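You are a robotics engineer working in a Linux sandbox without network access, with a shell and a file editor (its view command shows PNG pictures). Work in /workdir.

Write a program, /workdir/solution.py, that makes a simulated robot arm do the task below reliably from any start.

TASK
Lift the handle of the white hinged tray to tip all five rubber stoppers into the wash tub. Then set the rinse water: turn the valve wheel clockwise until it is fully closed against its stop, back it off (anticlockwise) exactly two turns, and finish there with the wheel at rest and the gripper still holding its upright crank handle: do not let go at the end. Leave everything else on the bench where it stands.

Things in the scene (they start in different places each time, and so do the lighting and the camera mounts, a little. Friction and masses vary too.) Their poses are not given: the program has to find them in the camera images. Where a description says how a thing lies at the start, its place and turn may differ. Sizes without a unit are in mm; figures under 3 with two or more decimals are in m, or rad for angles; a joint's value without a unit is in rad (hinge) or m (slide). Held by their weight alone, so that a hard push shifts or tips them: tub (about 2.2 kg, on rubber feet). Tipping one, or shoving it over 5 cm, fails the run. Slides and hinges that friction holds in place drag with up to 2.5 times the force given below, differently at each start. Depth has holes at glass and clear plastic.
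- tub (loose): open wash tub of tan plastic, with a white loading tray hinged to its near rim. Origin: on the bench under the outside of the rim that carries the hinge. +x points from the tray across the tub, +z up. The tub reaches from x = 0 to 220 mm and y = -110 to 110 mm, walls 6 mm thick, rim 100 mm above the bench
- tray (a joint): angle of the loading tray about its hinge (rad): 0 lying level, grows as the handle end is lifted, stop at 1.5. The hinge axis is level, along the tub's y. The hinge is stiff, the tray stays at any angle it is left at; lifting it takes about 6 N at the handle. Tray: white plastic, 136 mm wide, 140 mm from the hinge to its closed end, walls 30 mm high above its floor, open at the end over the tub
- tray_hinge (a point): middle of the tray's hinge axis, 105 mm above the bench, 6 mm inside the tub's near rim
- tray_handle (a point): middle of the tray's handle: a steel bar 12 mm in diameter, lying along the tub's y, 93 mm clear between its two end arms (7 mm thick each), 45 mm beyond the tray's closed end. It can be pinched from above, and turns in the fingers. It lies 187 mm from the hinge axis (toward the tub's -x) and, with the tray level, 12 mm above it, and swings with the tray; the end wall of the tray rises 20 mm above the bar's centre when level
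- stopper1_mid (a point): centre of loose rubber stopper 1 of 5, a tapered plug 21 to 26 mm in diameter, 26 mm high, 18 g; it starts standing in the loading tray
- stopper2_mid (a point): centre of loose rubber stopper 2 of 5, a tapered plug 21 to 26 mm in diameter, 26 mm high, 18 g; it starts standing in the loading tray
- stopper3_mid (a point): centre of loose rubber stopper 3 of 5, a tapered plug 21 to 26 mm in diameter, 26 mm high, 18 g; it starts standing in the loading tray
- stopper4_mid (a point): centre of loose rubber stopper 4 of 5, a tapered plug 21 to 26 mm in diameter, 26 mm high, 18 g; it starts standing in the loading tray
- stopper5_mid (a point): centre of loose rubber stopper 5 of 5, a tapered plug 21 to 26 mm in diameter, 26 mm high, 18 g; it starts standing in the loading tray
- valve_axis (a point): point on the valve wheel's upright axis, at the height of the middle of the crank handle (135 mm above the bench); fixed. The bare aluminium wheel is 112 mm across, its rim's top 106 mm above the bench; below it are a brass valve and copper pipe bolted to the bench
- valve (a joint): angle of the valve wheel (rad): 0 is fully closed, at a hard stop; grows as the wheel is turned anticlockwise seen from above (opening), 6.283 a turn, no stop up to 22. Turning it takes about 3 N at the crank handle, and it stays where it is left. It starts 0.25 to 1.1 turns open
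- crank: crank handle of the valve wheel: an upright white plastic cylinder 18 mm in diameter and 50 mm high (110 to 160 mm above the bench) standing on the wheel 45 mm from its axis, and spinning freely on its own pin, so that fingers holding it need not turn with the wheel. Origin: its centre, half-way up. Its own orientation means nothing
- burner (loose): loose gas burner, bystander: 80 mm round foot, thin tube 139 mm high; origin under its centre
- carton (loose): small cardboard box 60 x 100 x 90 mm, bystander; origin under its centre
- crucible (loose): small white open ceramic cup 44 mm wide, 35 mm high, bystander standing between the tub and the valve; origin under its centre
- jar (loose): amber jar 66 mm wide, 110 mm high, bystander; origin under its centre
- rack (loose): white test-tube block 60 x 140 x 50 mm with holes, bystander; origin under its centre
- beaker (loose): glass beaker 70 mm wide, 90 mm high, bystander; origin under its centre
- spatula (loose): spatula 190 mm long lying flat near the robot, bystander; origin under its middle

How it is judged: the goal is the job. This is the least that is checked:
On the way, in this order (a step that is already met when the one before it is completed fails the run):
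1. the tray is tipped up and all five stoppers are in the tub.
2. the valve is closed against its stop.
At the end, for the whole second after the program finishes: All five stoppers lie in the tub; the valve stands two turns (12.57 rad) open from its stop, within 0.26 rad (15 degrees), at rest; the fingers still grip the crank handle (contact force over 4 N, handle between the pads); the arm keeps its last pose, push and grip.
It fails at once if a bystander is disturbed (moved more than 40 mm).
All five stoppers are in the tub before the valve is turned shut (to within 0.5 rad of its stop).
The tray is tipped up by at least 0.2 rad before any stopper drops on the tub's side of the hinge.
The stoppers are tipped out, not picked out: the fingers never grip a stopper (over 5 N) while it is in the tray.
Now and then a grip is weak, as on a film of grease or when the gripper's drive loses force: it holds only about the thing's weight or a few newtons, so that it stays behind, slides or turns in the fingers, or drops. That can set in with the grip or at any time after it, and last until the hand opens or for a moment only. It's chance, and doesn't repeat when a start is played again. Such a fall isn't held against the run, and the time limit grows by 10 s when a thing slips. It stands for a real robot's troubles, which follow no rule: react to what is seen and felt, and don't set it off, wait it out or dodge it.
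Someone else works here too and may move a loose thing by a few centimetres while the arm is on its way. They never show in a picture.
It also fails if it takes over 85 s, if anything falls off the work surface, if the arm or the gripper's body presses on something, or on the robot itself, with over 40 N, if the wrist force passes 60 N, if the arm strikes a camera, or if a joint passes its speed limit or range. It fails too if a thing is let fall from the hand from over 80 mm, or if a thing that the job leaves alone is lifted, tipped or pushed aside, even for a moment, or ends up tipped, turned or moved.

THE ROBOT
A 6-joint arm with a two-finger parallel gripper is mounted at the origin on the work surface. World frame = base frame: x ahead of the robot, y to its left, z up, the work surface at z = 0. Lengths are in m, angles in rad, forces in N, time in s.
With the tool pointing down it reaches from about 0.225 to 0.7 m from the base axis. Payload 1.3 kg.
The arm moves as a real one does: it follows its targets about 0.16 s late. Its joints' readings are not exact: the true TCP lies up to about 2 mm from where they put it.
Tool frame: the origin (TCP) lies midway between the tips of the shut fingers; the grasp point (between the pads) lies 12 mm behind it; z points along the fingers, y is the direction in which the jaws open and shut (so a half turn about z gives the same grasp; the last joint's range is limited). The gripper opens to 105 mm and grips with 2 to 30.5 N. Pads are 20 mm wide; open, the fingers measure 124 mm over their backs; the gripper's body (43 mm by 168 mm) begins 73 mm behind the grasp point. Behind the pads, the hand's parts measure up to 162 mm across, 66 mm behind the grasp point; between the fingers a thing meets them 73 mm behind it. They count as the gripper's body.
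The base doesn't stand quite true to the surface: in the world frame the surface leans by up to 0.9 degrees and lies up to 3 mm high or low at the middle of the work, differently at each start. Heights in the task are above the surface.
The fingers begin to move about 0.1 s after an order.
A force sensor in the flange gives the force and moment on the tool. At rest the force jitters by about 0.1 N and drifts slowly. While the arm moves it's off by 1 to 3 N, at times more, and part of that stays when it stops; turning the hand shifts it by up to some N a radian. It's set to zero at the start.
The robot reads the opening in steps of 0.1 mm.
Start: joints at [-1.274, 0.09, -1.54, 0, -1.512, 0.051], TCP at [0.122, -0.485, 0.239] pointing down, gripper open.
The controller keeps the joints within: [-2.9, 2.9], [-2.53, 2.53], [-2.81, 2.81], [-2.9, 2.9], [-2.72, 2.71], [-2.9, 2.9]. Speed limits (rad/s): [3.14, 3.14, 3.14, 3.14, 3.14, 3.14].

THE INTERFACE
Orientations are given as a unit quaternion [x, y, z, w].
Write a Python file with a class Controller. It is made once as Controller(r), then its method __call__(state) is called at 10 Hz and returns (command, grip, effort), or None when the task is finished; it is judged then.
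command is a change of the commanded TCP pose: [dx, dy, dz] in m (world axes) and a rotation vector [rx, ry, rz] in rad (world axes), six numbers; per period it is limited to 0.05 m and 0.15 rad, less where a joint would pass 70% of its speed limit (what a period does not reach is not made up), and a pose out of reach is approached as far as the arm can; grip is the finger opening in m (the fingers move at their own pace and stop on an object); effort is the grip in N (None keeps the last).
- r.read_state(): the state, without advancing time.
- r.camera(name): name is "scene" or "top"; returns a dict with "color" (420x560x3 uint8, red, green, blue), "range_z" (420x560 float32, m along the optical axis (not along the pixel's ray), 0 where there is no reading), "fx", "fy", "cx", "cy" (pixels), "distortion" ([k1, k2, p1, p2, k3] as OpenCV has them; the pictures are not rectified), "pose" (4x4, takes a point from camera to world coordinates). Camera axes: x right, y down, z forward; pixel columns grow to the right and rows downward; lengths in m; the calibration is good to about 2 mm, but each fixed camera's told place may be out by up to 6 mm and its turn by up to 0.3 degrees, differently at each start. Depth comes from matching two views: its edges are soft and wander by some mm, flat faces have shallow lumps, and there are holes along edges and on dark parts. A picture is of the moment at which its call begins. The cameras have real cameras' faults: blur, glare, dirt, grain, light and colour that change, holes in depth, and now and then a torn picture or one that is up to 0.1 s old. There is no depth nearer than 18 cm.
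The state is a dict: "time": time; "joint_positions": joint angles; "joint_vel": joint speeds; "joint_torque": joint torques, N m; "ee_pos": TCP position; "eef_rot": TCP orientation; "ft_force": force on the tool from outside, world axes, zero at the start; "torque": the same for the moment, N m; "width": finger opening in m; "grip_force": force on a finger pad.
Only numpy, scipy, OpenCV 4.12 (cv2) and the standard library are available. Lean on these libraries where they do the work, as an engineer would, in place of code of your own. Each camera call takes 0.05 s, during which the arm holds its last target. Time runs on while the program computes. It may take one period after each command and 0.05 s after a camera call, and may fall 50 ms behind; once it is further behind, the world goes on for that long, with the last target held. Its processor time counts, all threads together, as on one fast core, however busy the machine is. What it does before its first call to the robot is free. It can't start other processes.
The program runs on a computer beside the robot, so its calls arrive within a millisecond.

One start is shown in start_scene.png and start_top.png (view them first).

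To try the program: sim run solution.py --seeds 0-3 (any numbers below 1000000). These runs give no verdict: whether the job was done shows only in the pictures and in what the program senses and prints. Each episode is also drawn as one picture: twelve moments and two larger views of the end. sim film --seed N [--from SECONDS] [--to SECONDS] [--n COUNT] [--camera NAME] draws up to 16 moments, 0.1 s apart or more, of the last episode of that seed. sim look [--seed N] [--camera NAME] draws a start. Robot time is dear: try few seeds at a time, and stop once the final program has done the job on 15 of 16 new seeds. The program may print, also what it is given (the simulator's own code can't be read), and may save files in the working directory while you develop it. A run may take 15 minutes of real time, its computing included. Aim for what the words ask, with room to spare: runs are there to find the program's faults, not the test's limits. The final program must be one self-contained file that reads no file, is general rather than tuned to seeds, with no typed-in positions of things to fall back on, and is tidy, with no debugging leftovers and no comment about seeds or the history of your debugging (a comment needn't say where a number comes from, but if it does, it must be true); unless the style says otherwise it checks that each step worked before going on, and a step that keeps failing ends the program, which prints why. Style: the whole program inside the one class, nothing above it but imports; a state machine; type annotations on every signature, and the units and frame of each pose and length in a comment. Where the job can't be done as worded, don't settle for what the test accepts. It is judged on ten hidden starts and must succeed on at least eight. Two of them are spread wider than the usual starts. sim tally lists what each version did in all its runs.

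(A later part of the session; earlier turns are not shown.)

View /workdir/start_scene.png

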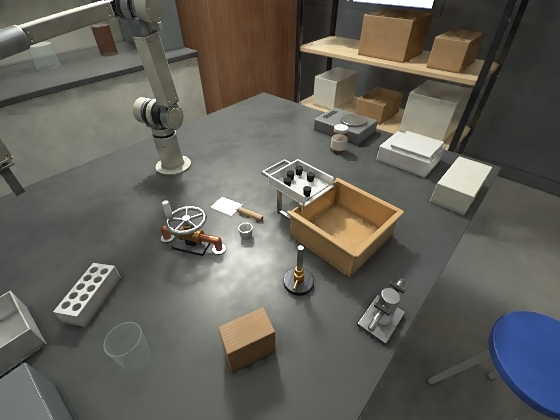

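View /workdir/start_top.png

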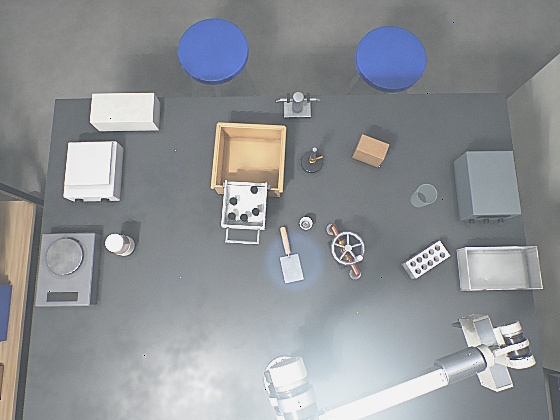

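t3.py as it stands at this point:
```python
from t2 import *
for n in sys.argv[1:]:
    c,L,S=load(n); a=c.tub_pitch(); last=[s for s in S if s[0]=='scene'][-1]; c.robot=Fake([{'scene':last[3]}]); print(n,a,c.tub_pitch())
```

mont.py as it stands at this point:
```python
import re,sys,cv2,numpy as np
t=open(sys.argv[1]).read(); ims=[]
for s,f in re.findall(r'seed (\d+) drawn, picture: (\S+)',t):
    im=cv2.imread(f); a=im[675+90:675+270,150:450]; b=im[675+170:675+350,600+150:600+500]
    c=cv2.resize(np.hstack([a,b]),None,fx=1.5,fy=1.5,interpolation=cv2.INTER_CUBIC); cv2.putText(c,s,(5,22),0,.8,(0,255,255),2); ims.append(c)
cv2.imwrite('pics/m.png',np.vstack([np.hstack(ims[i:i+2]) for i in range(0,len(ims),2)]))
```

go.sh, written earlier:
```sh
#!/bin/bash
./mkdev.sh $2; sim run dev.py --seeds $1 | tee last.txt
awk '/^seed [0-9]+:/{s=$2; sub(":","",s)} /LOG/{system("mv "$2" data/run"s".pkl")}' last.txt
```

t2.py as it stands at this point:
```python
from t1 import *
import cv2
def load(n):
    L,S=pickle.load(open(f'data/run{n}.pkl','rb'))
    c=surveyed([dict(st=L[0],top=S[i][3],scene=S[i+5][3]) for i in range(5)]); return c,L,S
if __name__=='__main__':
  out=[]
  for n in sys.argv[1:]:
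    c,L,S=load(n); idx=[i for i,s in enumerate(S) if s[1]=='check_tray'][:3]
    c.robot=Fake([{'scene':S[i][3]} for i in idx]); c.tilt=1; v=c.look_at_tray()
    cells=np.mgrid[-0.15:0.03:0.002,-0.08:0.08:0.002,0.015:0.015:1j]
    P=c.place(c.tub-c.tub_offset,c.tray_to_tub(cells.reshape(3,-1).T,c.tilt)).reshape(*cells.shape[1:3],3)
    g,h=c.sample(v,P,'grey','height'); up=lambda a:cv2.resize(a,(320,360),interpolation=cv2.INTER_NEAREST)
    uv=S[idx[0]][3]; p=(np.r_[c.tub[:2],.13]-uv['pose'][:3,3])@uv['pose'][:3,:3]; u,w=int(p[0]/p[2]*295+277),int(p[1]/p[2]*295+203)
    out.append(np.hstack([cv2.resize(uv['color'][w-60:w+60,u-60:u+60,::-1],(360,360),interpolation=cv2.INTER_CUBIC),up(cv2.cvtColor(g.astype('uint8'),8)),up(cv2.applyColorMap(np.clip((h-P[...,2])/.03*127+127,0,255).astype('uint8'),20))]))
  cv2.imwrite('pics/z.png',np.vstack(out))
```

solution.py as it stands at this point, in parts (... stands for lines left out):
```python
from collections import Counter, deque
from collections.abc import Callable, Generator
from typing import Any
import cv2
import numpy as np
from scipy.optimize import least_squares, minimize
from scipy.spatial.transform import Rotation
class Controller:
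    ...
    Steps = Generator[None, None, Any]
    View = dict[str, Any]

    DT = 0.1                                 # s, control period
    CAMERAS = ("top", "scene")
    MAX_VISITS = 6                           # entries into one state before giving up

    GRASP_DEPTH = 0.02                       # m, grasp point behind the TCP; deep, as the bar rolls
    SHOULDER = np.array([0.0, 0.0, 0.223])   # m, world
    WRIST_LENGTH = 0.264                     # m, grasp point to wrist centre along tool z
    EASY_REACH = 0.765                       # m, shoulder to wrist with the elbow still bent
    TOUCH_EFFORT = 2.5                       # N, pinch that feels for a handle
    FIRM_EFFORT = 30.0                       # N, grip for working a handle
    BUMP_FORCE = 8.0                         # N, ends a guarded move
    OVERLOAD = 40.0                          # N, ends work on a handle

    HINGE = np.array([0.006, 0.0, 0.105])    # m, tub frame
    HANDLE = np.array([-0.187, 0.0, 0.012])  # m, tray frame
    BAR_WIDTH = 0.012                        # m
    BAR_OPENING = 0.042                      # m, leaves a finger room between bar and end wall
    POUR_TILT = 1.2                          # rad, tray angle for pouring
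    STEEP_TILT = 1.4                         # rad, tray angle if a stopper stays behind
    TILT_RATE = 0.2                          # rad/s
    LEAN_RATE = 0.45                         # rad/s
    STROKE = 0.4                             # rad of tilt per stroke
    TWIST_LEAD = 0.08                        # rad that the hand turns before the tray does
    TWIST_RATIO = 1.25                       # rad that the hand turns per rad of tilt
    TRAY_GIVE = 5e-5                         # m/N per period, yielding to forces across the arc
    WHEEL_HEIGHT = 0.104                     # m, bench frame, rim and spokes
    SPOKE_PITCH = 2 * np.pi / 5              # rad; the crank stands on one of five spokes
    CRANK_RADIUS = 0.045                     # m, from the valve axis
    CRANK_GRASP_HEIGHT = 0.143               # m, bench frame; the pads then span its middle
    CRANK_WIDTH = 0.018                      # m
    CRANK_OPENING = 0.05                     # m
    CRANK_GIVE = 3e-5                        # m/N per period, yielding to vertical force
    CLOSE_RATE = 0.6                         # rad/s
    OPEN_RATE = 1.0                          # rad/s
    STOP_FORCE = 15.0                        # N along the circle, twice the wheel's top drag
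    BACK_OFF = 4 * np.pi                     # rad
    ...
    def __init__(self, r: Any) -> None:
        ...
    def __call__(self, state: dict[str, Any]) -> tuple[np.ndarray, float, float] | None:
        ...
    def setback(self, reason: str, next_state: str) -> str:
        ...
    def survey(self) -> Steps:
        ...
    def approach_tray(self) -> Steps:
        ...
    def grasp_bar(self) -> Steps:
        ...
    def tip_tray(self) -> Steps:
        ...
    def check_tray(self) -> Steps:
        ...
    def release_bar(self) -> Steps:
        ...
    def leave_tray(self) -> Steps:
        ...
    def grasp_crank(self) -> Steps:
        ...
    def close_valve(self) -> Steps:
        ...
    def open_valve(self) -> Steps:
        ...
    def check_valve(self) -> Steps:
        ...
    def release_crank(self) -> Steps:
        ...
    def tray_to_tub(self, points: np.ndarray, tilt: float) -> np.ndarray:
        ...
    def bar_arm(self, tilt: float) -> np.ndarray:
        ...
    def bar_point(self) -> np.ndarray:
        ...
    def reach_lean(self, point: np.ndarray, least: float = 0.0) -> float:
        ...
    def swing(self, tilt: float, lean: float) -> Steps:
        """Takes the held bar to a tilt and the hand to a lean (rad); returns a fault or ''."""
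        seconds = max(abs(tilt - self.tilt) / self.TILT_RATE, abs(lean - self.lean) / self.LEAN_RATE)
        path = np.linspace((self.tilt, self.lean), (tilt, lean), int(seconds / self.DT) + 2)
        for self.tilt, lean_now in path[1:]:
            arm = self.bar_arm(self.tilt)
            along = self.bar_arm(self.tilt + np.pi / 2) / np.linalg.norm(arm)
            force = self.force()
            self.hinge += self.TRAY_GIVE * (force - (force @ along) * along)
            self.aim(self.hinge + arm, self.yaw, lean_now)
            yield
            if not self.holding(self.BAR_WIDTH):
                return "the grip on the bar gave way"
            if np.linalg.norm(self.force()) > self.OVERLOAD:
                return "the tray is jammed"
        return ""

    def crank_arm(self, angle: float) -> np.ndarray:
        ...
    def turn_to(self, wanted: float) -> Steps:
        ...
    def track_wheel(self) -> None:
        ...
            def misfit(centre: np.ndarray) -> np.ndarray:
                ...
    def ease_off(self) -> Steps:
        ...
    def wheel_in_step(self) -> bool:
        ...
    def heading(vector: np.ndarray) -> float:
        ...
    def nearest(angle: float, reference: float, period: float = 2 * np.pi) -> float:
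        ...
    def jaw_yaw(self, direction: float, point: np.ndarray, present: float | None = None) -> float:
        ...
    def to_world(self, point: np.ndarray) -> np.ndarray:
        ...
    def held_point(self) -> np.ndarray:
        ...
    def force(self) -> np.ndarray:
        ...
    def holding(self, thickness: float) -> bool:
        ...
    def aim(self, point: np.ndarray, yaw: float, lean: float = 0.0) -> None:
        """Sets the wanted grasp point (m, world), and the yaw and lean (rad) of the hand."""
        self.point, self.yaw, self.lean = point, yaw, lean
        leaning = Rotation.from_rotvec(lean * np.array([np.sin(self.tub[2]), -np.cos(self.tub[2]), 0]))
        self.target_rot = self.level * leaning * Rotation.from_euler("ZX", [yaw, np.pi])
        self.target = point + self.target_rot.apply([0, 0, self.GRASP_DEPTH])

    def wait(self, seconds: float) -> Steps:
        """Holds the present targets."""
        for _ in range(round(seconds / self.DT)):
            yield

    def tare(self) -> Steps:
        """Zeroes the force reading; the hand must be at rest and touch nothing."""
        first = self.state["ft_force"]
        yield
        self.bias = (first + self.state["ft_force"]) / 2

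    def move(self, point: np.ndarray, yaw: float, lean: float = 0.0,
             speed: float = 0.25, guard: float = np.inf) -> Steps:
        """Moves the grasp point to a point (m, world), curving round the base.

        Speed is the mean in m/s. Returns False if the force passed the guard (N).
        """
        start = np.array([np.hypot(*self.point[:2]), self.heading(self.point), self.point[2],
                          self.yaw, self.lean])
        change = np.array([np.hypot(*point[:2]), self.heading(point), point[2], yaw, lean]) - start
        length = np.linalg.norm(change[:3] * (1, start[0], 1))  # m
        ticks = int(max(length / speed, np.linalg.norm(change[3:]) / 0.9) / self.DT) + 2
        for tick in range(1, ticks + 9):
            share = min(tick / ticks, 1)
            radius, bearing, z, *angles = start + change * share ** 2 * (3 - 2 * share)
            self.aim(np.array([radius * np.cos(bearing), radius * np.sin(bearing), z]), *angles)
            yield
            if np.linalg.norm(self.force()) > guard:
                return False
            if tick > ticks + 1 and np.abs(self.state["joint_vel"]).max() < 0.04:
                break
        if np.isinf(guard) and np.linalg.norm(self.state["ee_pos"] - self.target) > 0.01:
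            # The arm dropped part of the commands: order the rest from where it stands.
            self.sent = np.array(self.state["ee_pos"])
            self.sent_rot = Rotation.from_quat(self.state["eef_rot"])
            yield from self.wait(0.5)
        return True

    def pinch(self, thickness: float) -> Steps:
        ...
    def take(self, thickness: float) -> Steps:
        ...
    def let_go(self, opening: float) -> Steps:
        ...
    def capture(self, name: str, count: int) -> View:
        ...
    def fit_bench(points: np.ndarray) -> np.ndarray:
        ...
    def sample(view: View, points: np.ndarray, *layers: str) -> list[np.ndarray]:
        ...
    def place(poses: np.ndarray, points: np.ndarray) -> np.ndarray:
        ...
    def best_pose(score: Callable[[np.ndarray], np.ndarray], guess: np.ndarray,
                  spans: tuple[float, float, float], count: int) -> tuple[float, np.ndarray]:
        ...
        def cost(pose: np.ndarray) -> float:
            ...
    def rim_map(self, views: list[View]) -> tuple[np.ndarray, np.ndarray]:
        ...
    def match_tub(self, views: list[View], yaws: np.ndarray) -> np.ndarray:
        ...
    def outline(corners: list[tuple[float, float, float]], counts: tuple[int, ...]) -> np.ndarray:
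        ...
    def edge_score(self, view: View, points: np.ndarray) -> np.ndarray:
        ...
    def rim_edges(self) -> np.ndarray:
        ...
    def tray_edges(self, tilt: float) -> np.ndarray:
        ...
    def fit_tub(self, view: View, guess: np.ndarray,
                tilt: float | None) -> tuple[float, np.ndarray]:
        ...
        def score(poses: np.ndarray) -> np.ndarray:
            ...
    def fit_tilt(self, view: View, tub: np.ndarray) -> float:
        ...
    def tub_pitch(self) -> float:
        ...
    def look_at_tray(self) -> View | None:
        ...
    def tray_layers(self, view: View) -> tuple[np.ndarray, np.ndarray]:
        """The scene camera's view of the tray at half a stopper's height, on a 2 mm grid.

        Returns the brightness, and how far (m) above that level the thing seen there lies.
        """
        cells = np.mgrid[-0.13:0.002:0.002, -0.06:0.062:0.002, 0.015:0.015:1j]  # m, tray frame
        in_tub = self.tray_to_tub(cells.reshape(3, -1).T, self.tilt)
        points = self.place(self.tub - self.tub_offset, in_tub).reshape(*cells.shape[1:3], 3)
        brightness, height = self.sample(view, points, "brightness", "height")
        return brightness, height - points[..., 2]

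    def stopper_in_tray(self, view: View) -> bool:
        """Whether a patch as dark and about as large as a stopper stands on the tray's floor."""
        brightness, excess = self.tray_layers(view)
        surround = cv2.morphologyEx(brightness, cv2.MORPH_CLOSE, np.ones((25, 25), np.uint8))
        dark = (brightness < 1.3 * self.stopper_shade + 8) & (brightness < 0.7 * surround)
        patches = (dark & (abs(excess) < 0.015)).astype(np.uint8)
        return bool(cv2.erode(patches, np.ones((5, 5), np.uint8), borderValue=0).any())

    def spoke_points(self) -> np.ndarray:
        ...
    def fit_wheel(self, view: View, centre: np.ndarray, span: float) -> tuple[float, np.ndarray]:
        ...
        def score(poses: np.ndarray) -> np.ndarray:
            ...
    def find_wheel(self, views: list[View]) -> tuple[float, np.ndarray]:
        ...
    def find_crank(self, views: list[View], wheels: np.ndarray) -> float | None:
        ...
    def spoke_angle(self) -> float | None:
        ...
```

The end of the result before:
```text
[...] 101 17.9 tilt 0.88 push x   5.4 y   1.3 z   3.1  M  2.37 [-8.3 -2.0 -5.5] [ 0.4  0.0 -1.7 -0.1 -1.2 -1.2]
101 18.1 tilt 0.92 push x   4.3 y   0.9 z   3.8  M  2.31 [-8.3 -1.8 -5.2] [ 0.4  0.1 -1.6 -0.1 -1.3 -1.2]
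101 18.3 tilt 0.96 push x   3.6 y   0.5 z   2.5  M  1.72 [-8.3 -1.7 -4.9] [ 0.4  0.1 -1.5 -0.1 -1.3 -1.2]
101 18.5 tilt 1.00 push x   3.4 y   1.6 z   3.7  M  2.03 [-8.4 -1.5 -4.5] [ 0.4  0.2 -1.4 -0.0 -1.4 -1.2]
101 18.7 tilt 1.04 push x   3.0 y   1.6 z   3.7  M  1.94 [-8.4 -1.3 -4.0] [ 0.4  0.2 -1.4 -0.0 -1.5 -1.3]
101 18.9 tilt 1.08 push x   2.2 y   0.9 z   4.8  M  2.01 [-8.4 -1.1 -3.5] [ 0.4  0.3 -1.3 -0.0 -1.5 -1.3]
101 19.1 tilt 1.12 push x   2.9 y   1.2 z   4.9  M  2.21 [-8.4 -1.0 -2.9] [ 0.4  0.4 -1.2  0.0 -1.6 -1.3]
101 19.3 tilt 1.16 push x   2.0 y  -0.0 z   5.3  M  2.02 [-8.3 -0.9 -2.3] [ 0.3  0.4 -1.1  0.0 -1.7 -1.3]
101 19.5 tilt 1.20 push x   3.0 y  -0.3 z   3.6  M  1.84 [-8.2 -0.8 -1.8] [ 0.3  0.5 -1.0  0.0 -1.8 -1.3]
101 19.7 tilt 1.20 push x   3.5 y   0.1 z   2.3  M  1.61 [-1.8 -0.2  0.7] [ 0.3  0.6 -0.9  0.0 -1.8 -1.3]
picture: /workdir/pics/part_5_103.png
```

```bash
cd /workdir; python3 - <<'E'
s=open('solution.py').read()
def rep(a,b):
    global s
    assert s.count(a)==1,(s.count(a),a); s=s.replace(a,b)
rep('''        seconds = max(abs(tilt - self.tilt) / self.TILT_RATE, abs(lean - self.lean) / self.LEAN_RATE)
        path = np.linspace((self.tilt, self.lean), (tilt, lean), int(seconds / self.DT) + 2)
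        for self.tilt, lean_now in path[1:]:
''','''        start = np.array([self.tilt, self.lean])
        change = np.array([tilt, lean]) - start
        for share in self.ramp(np.max(abs(change) / (self.TILT_RATE, self.LEAN_RATE))):
            self.tilt, lean_now = start + share * change
''')
rep('''        ticks = int(max(length / speed, np.linalg.norm(change[3:]) / 0.9) / self.DT) + 2
        for tick in range(1, ticks + 9):
            share = min(tick / ticks, 1)
            radius, bearing, z, *angles = start + change * share ** 2 * (3 - 2 * share)
''','''        shares = self.ramp(max(length / speed, np.linalg.norm(change[3:]) / self.HAND_RATE))
        for tick, share in enumerate(np.r_[shares, np.ones(8)]):  # with time to settle
            radius, bearing, z, *angles = start + share * change
''')
rep("if tick > ticks + 1 and","if tick > len(shares) and")
rep('''    def tare(self)''','''    def ramp(self, seconds: float) -> np.ndarray:
        """Share of a move done after each period, starting and ending gently."""
        share = np.linspace(0, 1, int(seconds / self.DT) + 3)[1:]
        return share ** 2 * (3 - 2 * share)

    def tare(self)''')
rep("    TOUCH_EFFORT =","    HAND_RATE = 0.9                          # rad/s, mean turning rate in free moves\n    TOUCH_EFFORT =")
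rep('''        leaning = Rotation.from_rotvec(lean * np.array([np.sin(self.tub[2]), -np.cos(self.tub[2]), 0]))
        self.target_rot = self.level * leaning * Rotation.from_euler("ZX", [yaw, np.pi])
''','''        leaning = Rotation.from_euler("ZYZ", [self.tub[2], -lean, yaw - self.tub[2]])
        self.target_rot = self.level * leaning * Rotation.from_euler("X", np.pi)
''')
rep("# m, grasp point behind the TCP; deep, as the bar rolls","# m behind the TCP; deep, as the bar rolls on the pads")
open('solution.py','w').write(s)
E
awk 'length>100{print FILENAME": "FNR": "length}' solution.py; ./go.sh 100 fault.py; python3 t2.py 100 101 103 107
```

View /workdir/pics/z.png

```text
seed 100: ran (29.8 s, 0.25 s of it while the program computed)
  peaks (forces smoothed over 0.04 s; joint_speed as a share of its limit): {'wrist_N': 12.88, 'joint_speed': 0.23}
  printed:
      t5.4 approach_tray look [ 0.584  0.146 -0.107] [-0.7 -0.8 -3.2] tilt 0.00->0.00
      t8.4 pinch True [-2.9 -0.1 -0.9]
      stroke Ft mean 6.5 max 8.0 r 187.9
      t12.4 pitch 0.0 tilt 0.40
      stroke Ft mean 5.5 max 7.0 r 190.6
      t16.6 pitch 0.0 tilt 0.80
      stroke Ft mean 4.6 max 5.8 r 194.1
      t20.8 pitch 0.0 tilt 1.20
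      tip force med 6.8 max 12.8
      t21.2 check_tray look [ 0.583  0.145 -0.11 ] [-1.  -2.3 30. ] tilt 1.20->1.13
    21.2 s, check_tray: a stopper is still in the tray
      stroke Ft mean 3.9 max 5.8 r 196.6
      t24.6 pitch 0.0 tilt 1.40
      tip force med 5.1 max 12.2
      t25.1 check_tray look [ 0.582  0.143 -0.08 ] [  0.6   3.1 -26.7] tilt 1.40->1.39
    Giving up: a stopper is still in the tray.
    LOG /workdir/data/r_5048_65869.pkl failed 28.4
seed 100 drawn, picture: /workdir/pics/film_37_100.png
1 run
Traceback (most recent call last):
  File "/workdir/t2.py", line 13, in <module>
    g,h=c.sample(v,P,'grey','height'); up=lambda a:cv2.resize(a,(320,360),interpolation=cv2.INTER_NEAREST)
        ~~~~~~~~^^^^^^^^^^^^^^^^^^^^^
  File "/workdir/solution.py", line 612, in sample
    return [cv2.remap(view[layer], u, v, cv2.INTER_LINEAR) for layer in layers]
                      ~~~~^^^^^^^
KeyError: 'grey'
```

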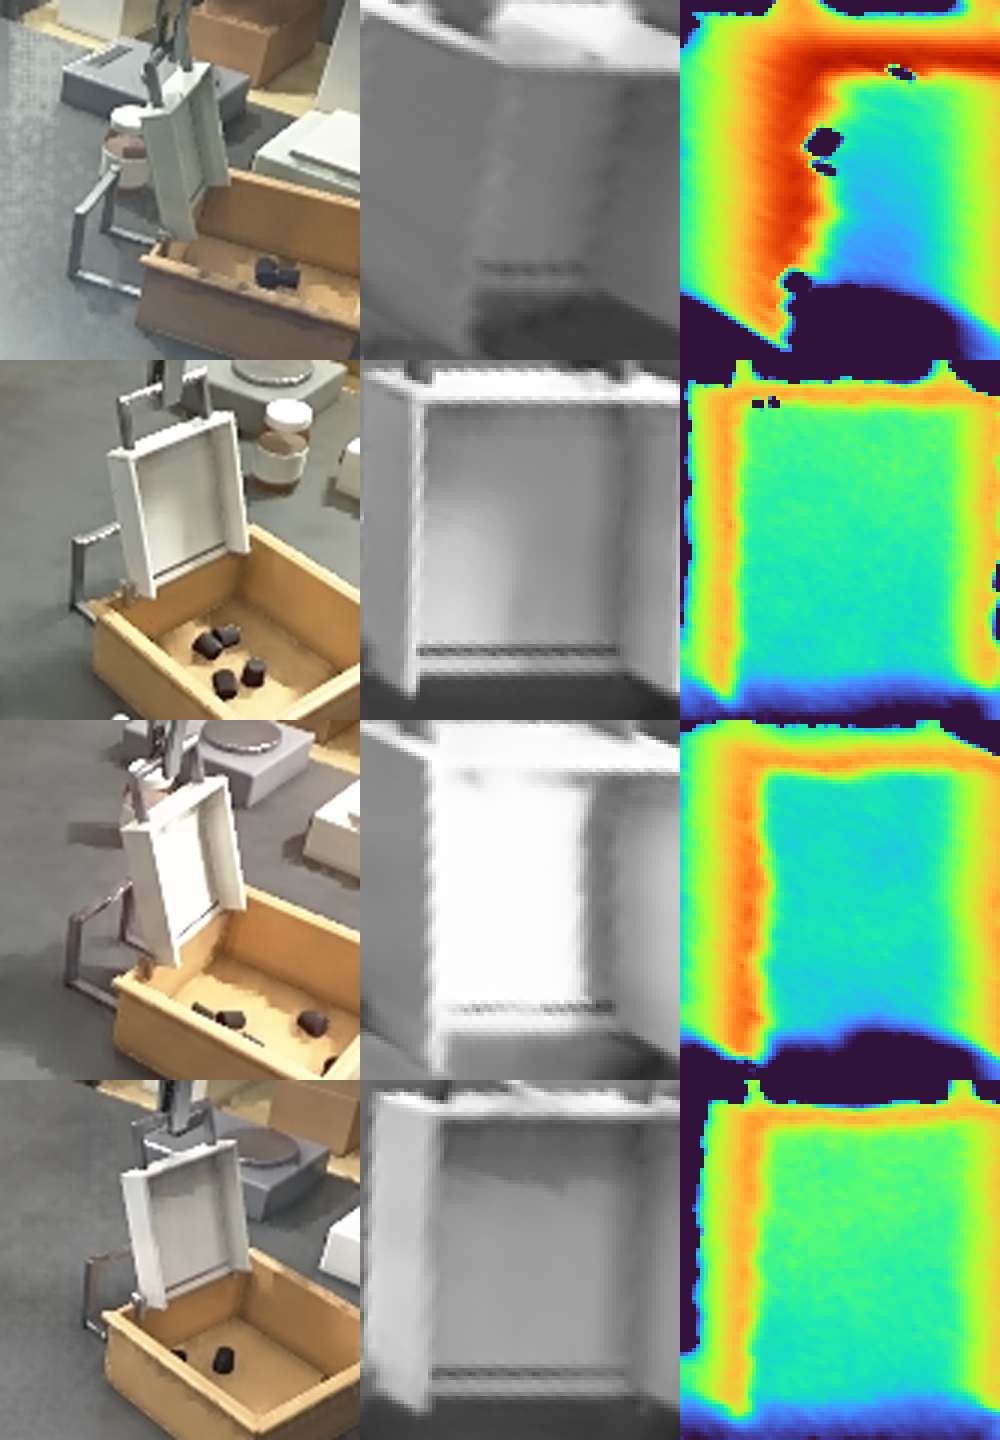

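```bash
cd /workdir; sed -i "s/'grey'/'brightness'/; s/c.robot=Fake(\[{'scene':S\[i\]\[3\]} for i in idx\]); c.tilt=1; v=c.look_at_tray()/&; print(n,c.stopper_shade,c.tilt,c.stopper_in_tray(v))/" t2.py; python3 t2.py 100 101 103 107
```

View /workdir/pics/z.png

```text
100 80.26679992675781 1.12 True
101 46.942771911621094 1.2 False
103 42.38554763793945 1.1400000000000001 False
107 34.65869140625 1.21 False
```

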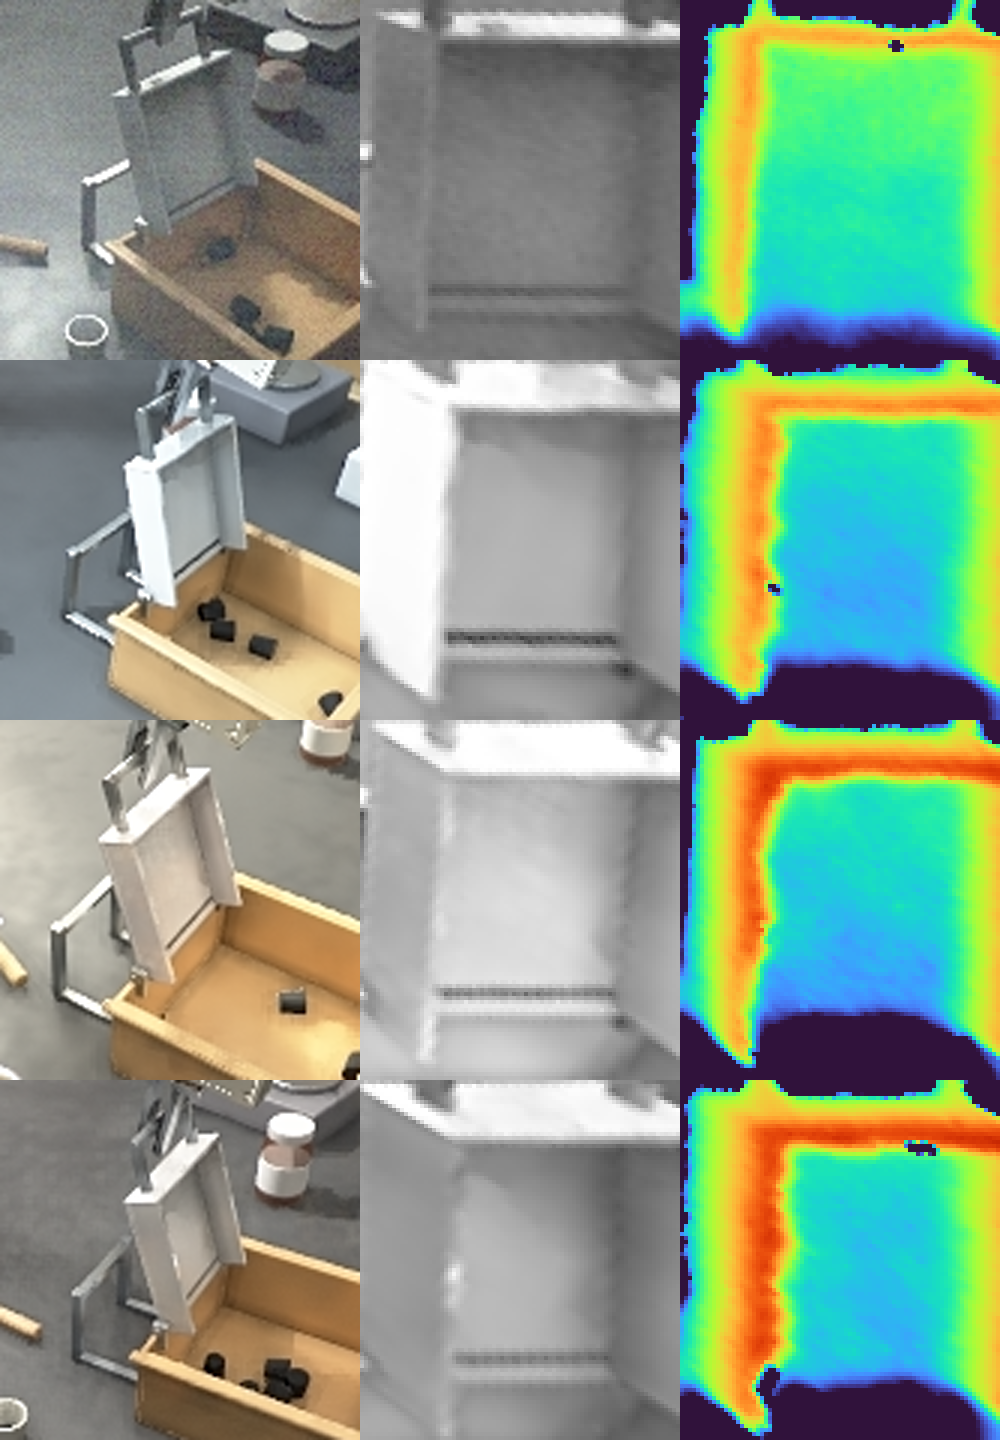

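```bash
cd /workdir; python3 - <<'E'
s=open('solution.py').read()
def rep(a,b):
    global s
    assert s.count(a)==1,(s.count(a),a); s=s.replace(a,b)
rep("np.mgrid[-0.13:0.002:0.002","np.mgrid[-0.12:0.002:0.002")
rep('''        dark = (brightness < 1.3 * self.stopper_shade + 8) & (brightness < 0.7 * surround)
''','''        floor = np.minimum(surround, np.median(brightness))
        dark = (brightness < 1.3 * self.stopper_shade + 8) & (brightness < 0.7 * floor)
''')
open('solution.py','w').write(s)
E
cat > t3.py <<'E'
from t2 import *
for n in sys.argv[1:]:
    c,L,S=load(n); v=c.capture('scene',3); pos=c.stopper_in_tray(v); idx=[i for i,s in enumerate(S) if s[1]=='check_tray' and s[0]=='scene']; r=[]
    for k in range(0,len(idx),3):
        c.robot=Fake([{'scene':S[i][3]} for i in idx[k:k+3]]); c.tilt=1; v=c.look_at_tray(); b,e=c.tray_layers(v)
        r.append((c.stopper_in_tray(v),round(float(cv2.dilate(b,np.ones((5,5))).min()/np.median(b)),2),round(float(cv2.dilate(b,np.ones((5,5))).min()/(1.3*c.stopper_shade+8)),2)))
    print(n,'full tray:',pos,' empty:',r[:2])
E
python3 t3.py 1 2 3 4 5 6 7 8 11 12 13 100 101 103 107; sim run solution.py --seeds 200-207 | tee b1.txt | grep -v drawn; python3 mont.py b1.txt
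```

View /workdir/pics/m.png

```text
1 full tray: True  empty: [(False, 0.72, 0.92)]
2 full tray: True  empty: [(False, 0.75, 1.31)]
3 full tray: True  empty: [(False, 0.54, 1.37), (False, 0.63, 1.4)]
4 full tray: True  empty: [(False, 0.55, 1.63), (False, 0.61, 1.57)]
5 full tray: True  empty: [(False, 0.62, 2.04)]
6 full tray: True  empty: [(False, 0.64, 1.42)]
7 full tray: True  empty: [(False, 0.47, 1.45)]
8 full tray: True  empty: [(False, 0.56, 1.45)]
11 full tray: True  empty: [(False, 0.56, 1.57)]
12 full tray: True  empty: [(False, 0.6, 1.35)]
13 full tray: True  empty: [(False, 0.66, 1.69)]
100 full tray: True  empty: [(False, 0.63, 0.69), (False, 0.71, 0.69)]
101 full tray: True  empty: [(False, 0.58, 1.53)]
103 full tray: True  empty: [(False, 0.64, 1.97)]
107 full tray: True  empty: [(False, 0.63, 1.9)]
seed 200: ran (54.63 s, 0.17 s of it while the program computed)
  peaks (forces smoothed over 0.04 s; joint_speed as a share of its limit): {'wrist_N': 20.49, 'joint_speed': 0.39}
  printed:
    Done: tray emptied, valve shut and backed off 2.000 turns.
seed 201: ran (58.89 s, 0.24 s of it while the program computed)
  peaks (forces smoothed over 0.04 s; joint_speed as a share of its limit): {'wrist_N': 22.7, 'joint_speed': 0.39}
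  printed:
    Done: tray emptied, valve shut and backed off 1.999 turns.
seed 202: ran (54.38 s, 0.23 s of it while the program computed)
  peaks (forces smoothed over 0.04 s; joint_speed as a share of its limit): {'wrist_N': 23.65, 'joint_speed': 0.39}
  printed:
    Done: tray emptied, valve shut and backed off 1.999 turns.
seed 203: ran (55.8 s, 0.25 s of it while the program computed)
  peaks (forces smoothed over 0.04 s; joint_speed as a share of its limit): {'wrist_N': 26.01, 'joint_speed': 0.39}
  printed:
    Done: tray emptied, valve shut and backed off 1.999 turns.
seed 204: ran (58.34 s, 0.19 s of it while the program computed)
  peaks (forces smoothed over 0.04 s; joint_speed as a share of its limit): {'wrist_N': 20.4, 'joint_speed': 0.39}
  printed:
    Done: tray emptied, valve shut and backed off 2.003 turns.
seed 205: ran (58.53 s, 0.17 s of it while the program computed)
  peaks (forces smoothed over 0.04 s; joint_speed as a share of its limit): {'wrist_N': 19.4, 'joint_speed': 0.39}
  printed:
    Done: tray emptied, valve shut and backed off 1.999 turns.
seed 206: ran (57.73 s, 0.18 s of it while the program computed)
  peaks (forces smoothed over 0.04 s; joint_speed as a share of its limit): {'wrist_N': 18.35, 'joint_speed': 0.39}
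  printed:
    Done: tray emptied, valve shut and backed off 2.006 turns.
seed 207: ran (52.95 s, 0.2 s of it while the program computed)
  peaks (forces smoothed over 0.04 s; joint_speed as a share of its limit): {'wrist_N': 19.45, 'joint_speed': 0.39}
  printed:
    Done: tray emptied, valve shut and backed off 1.998 turns.
8 run
```

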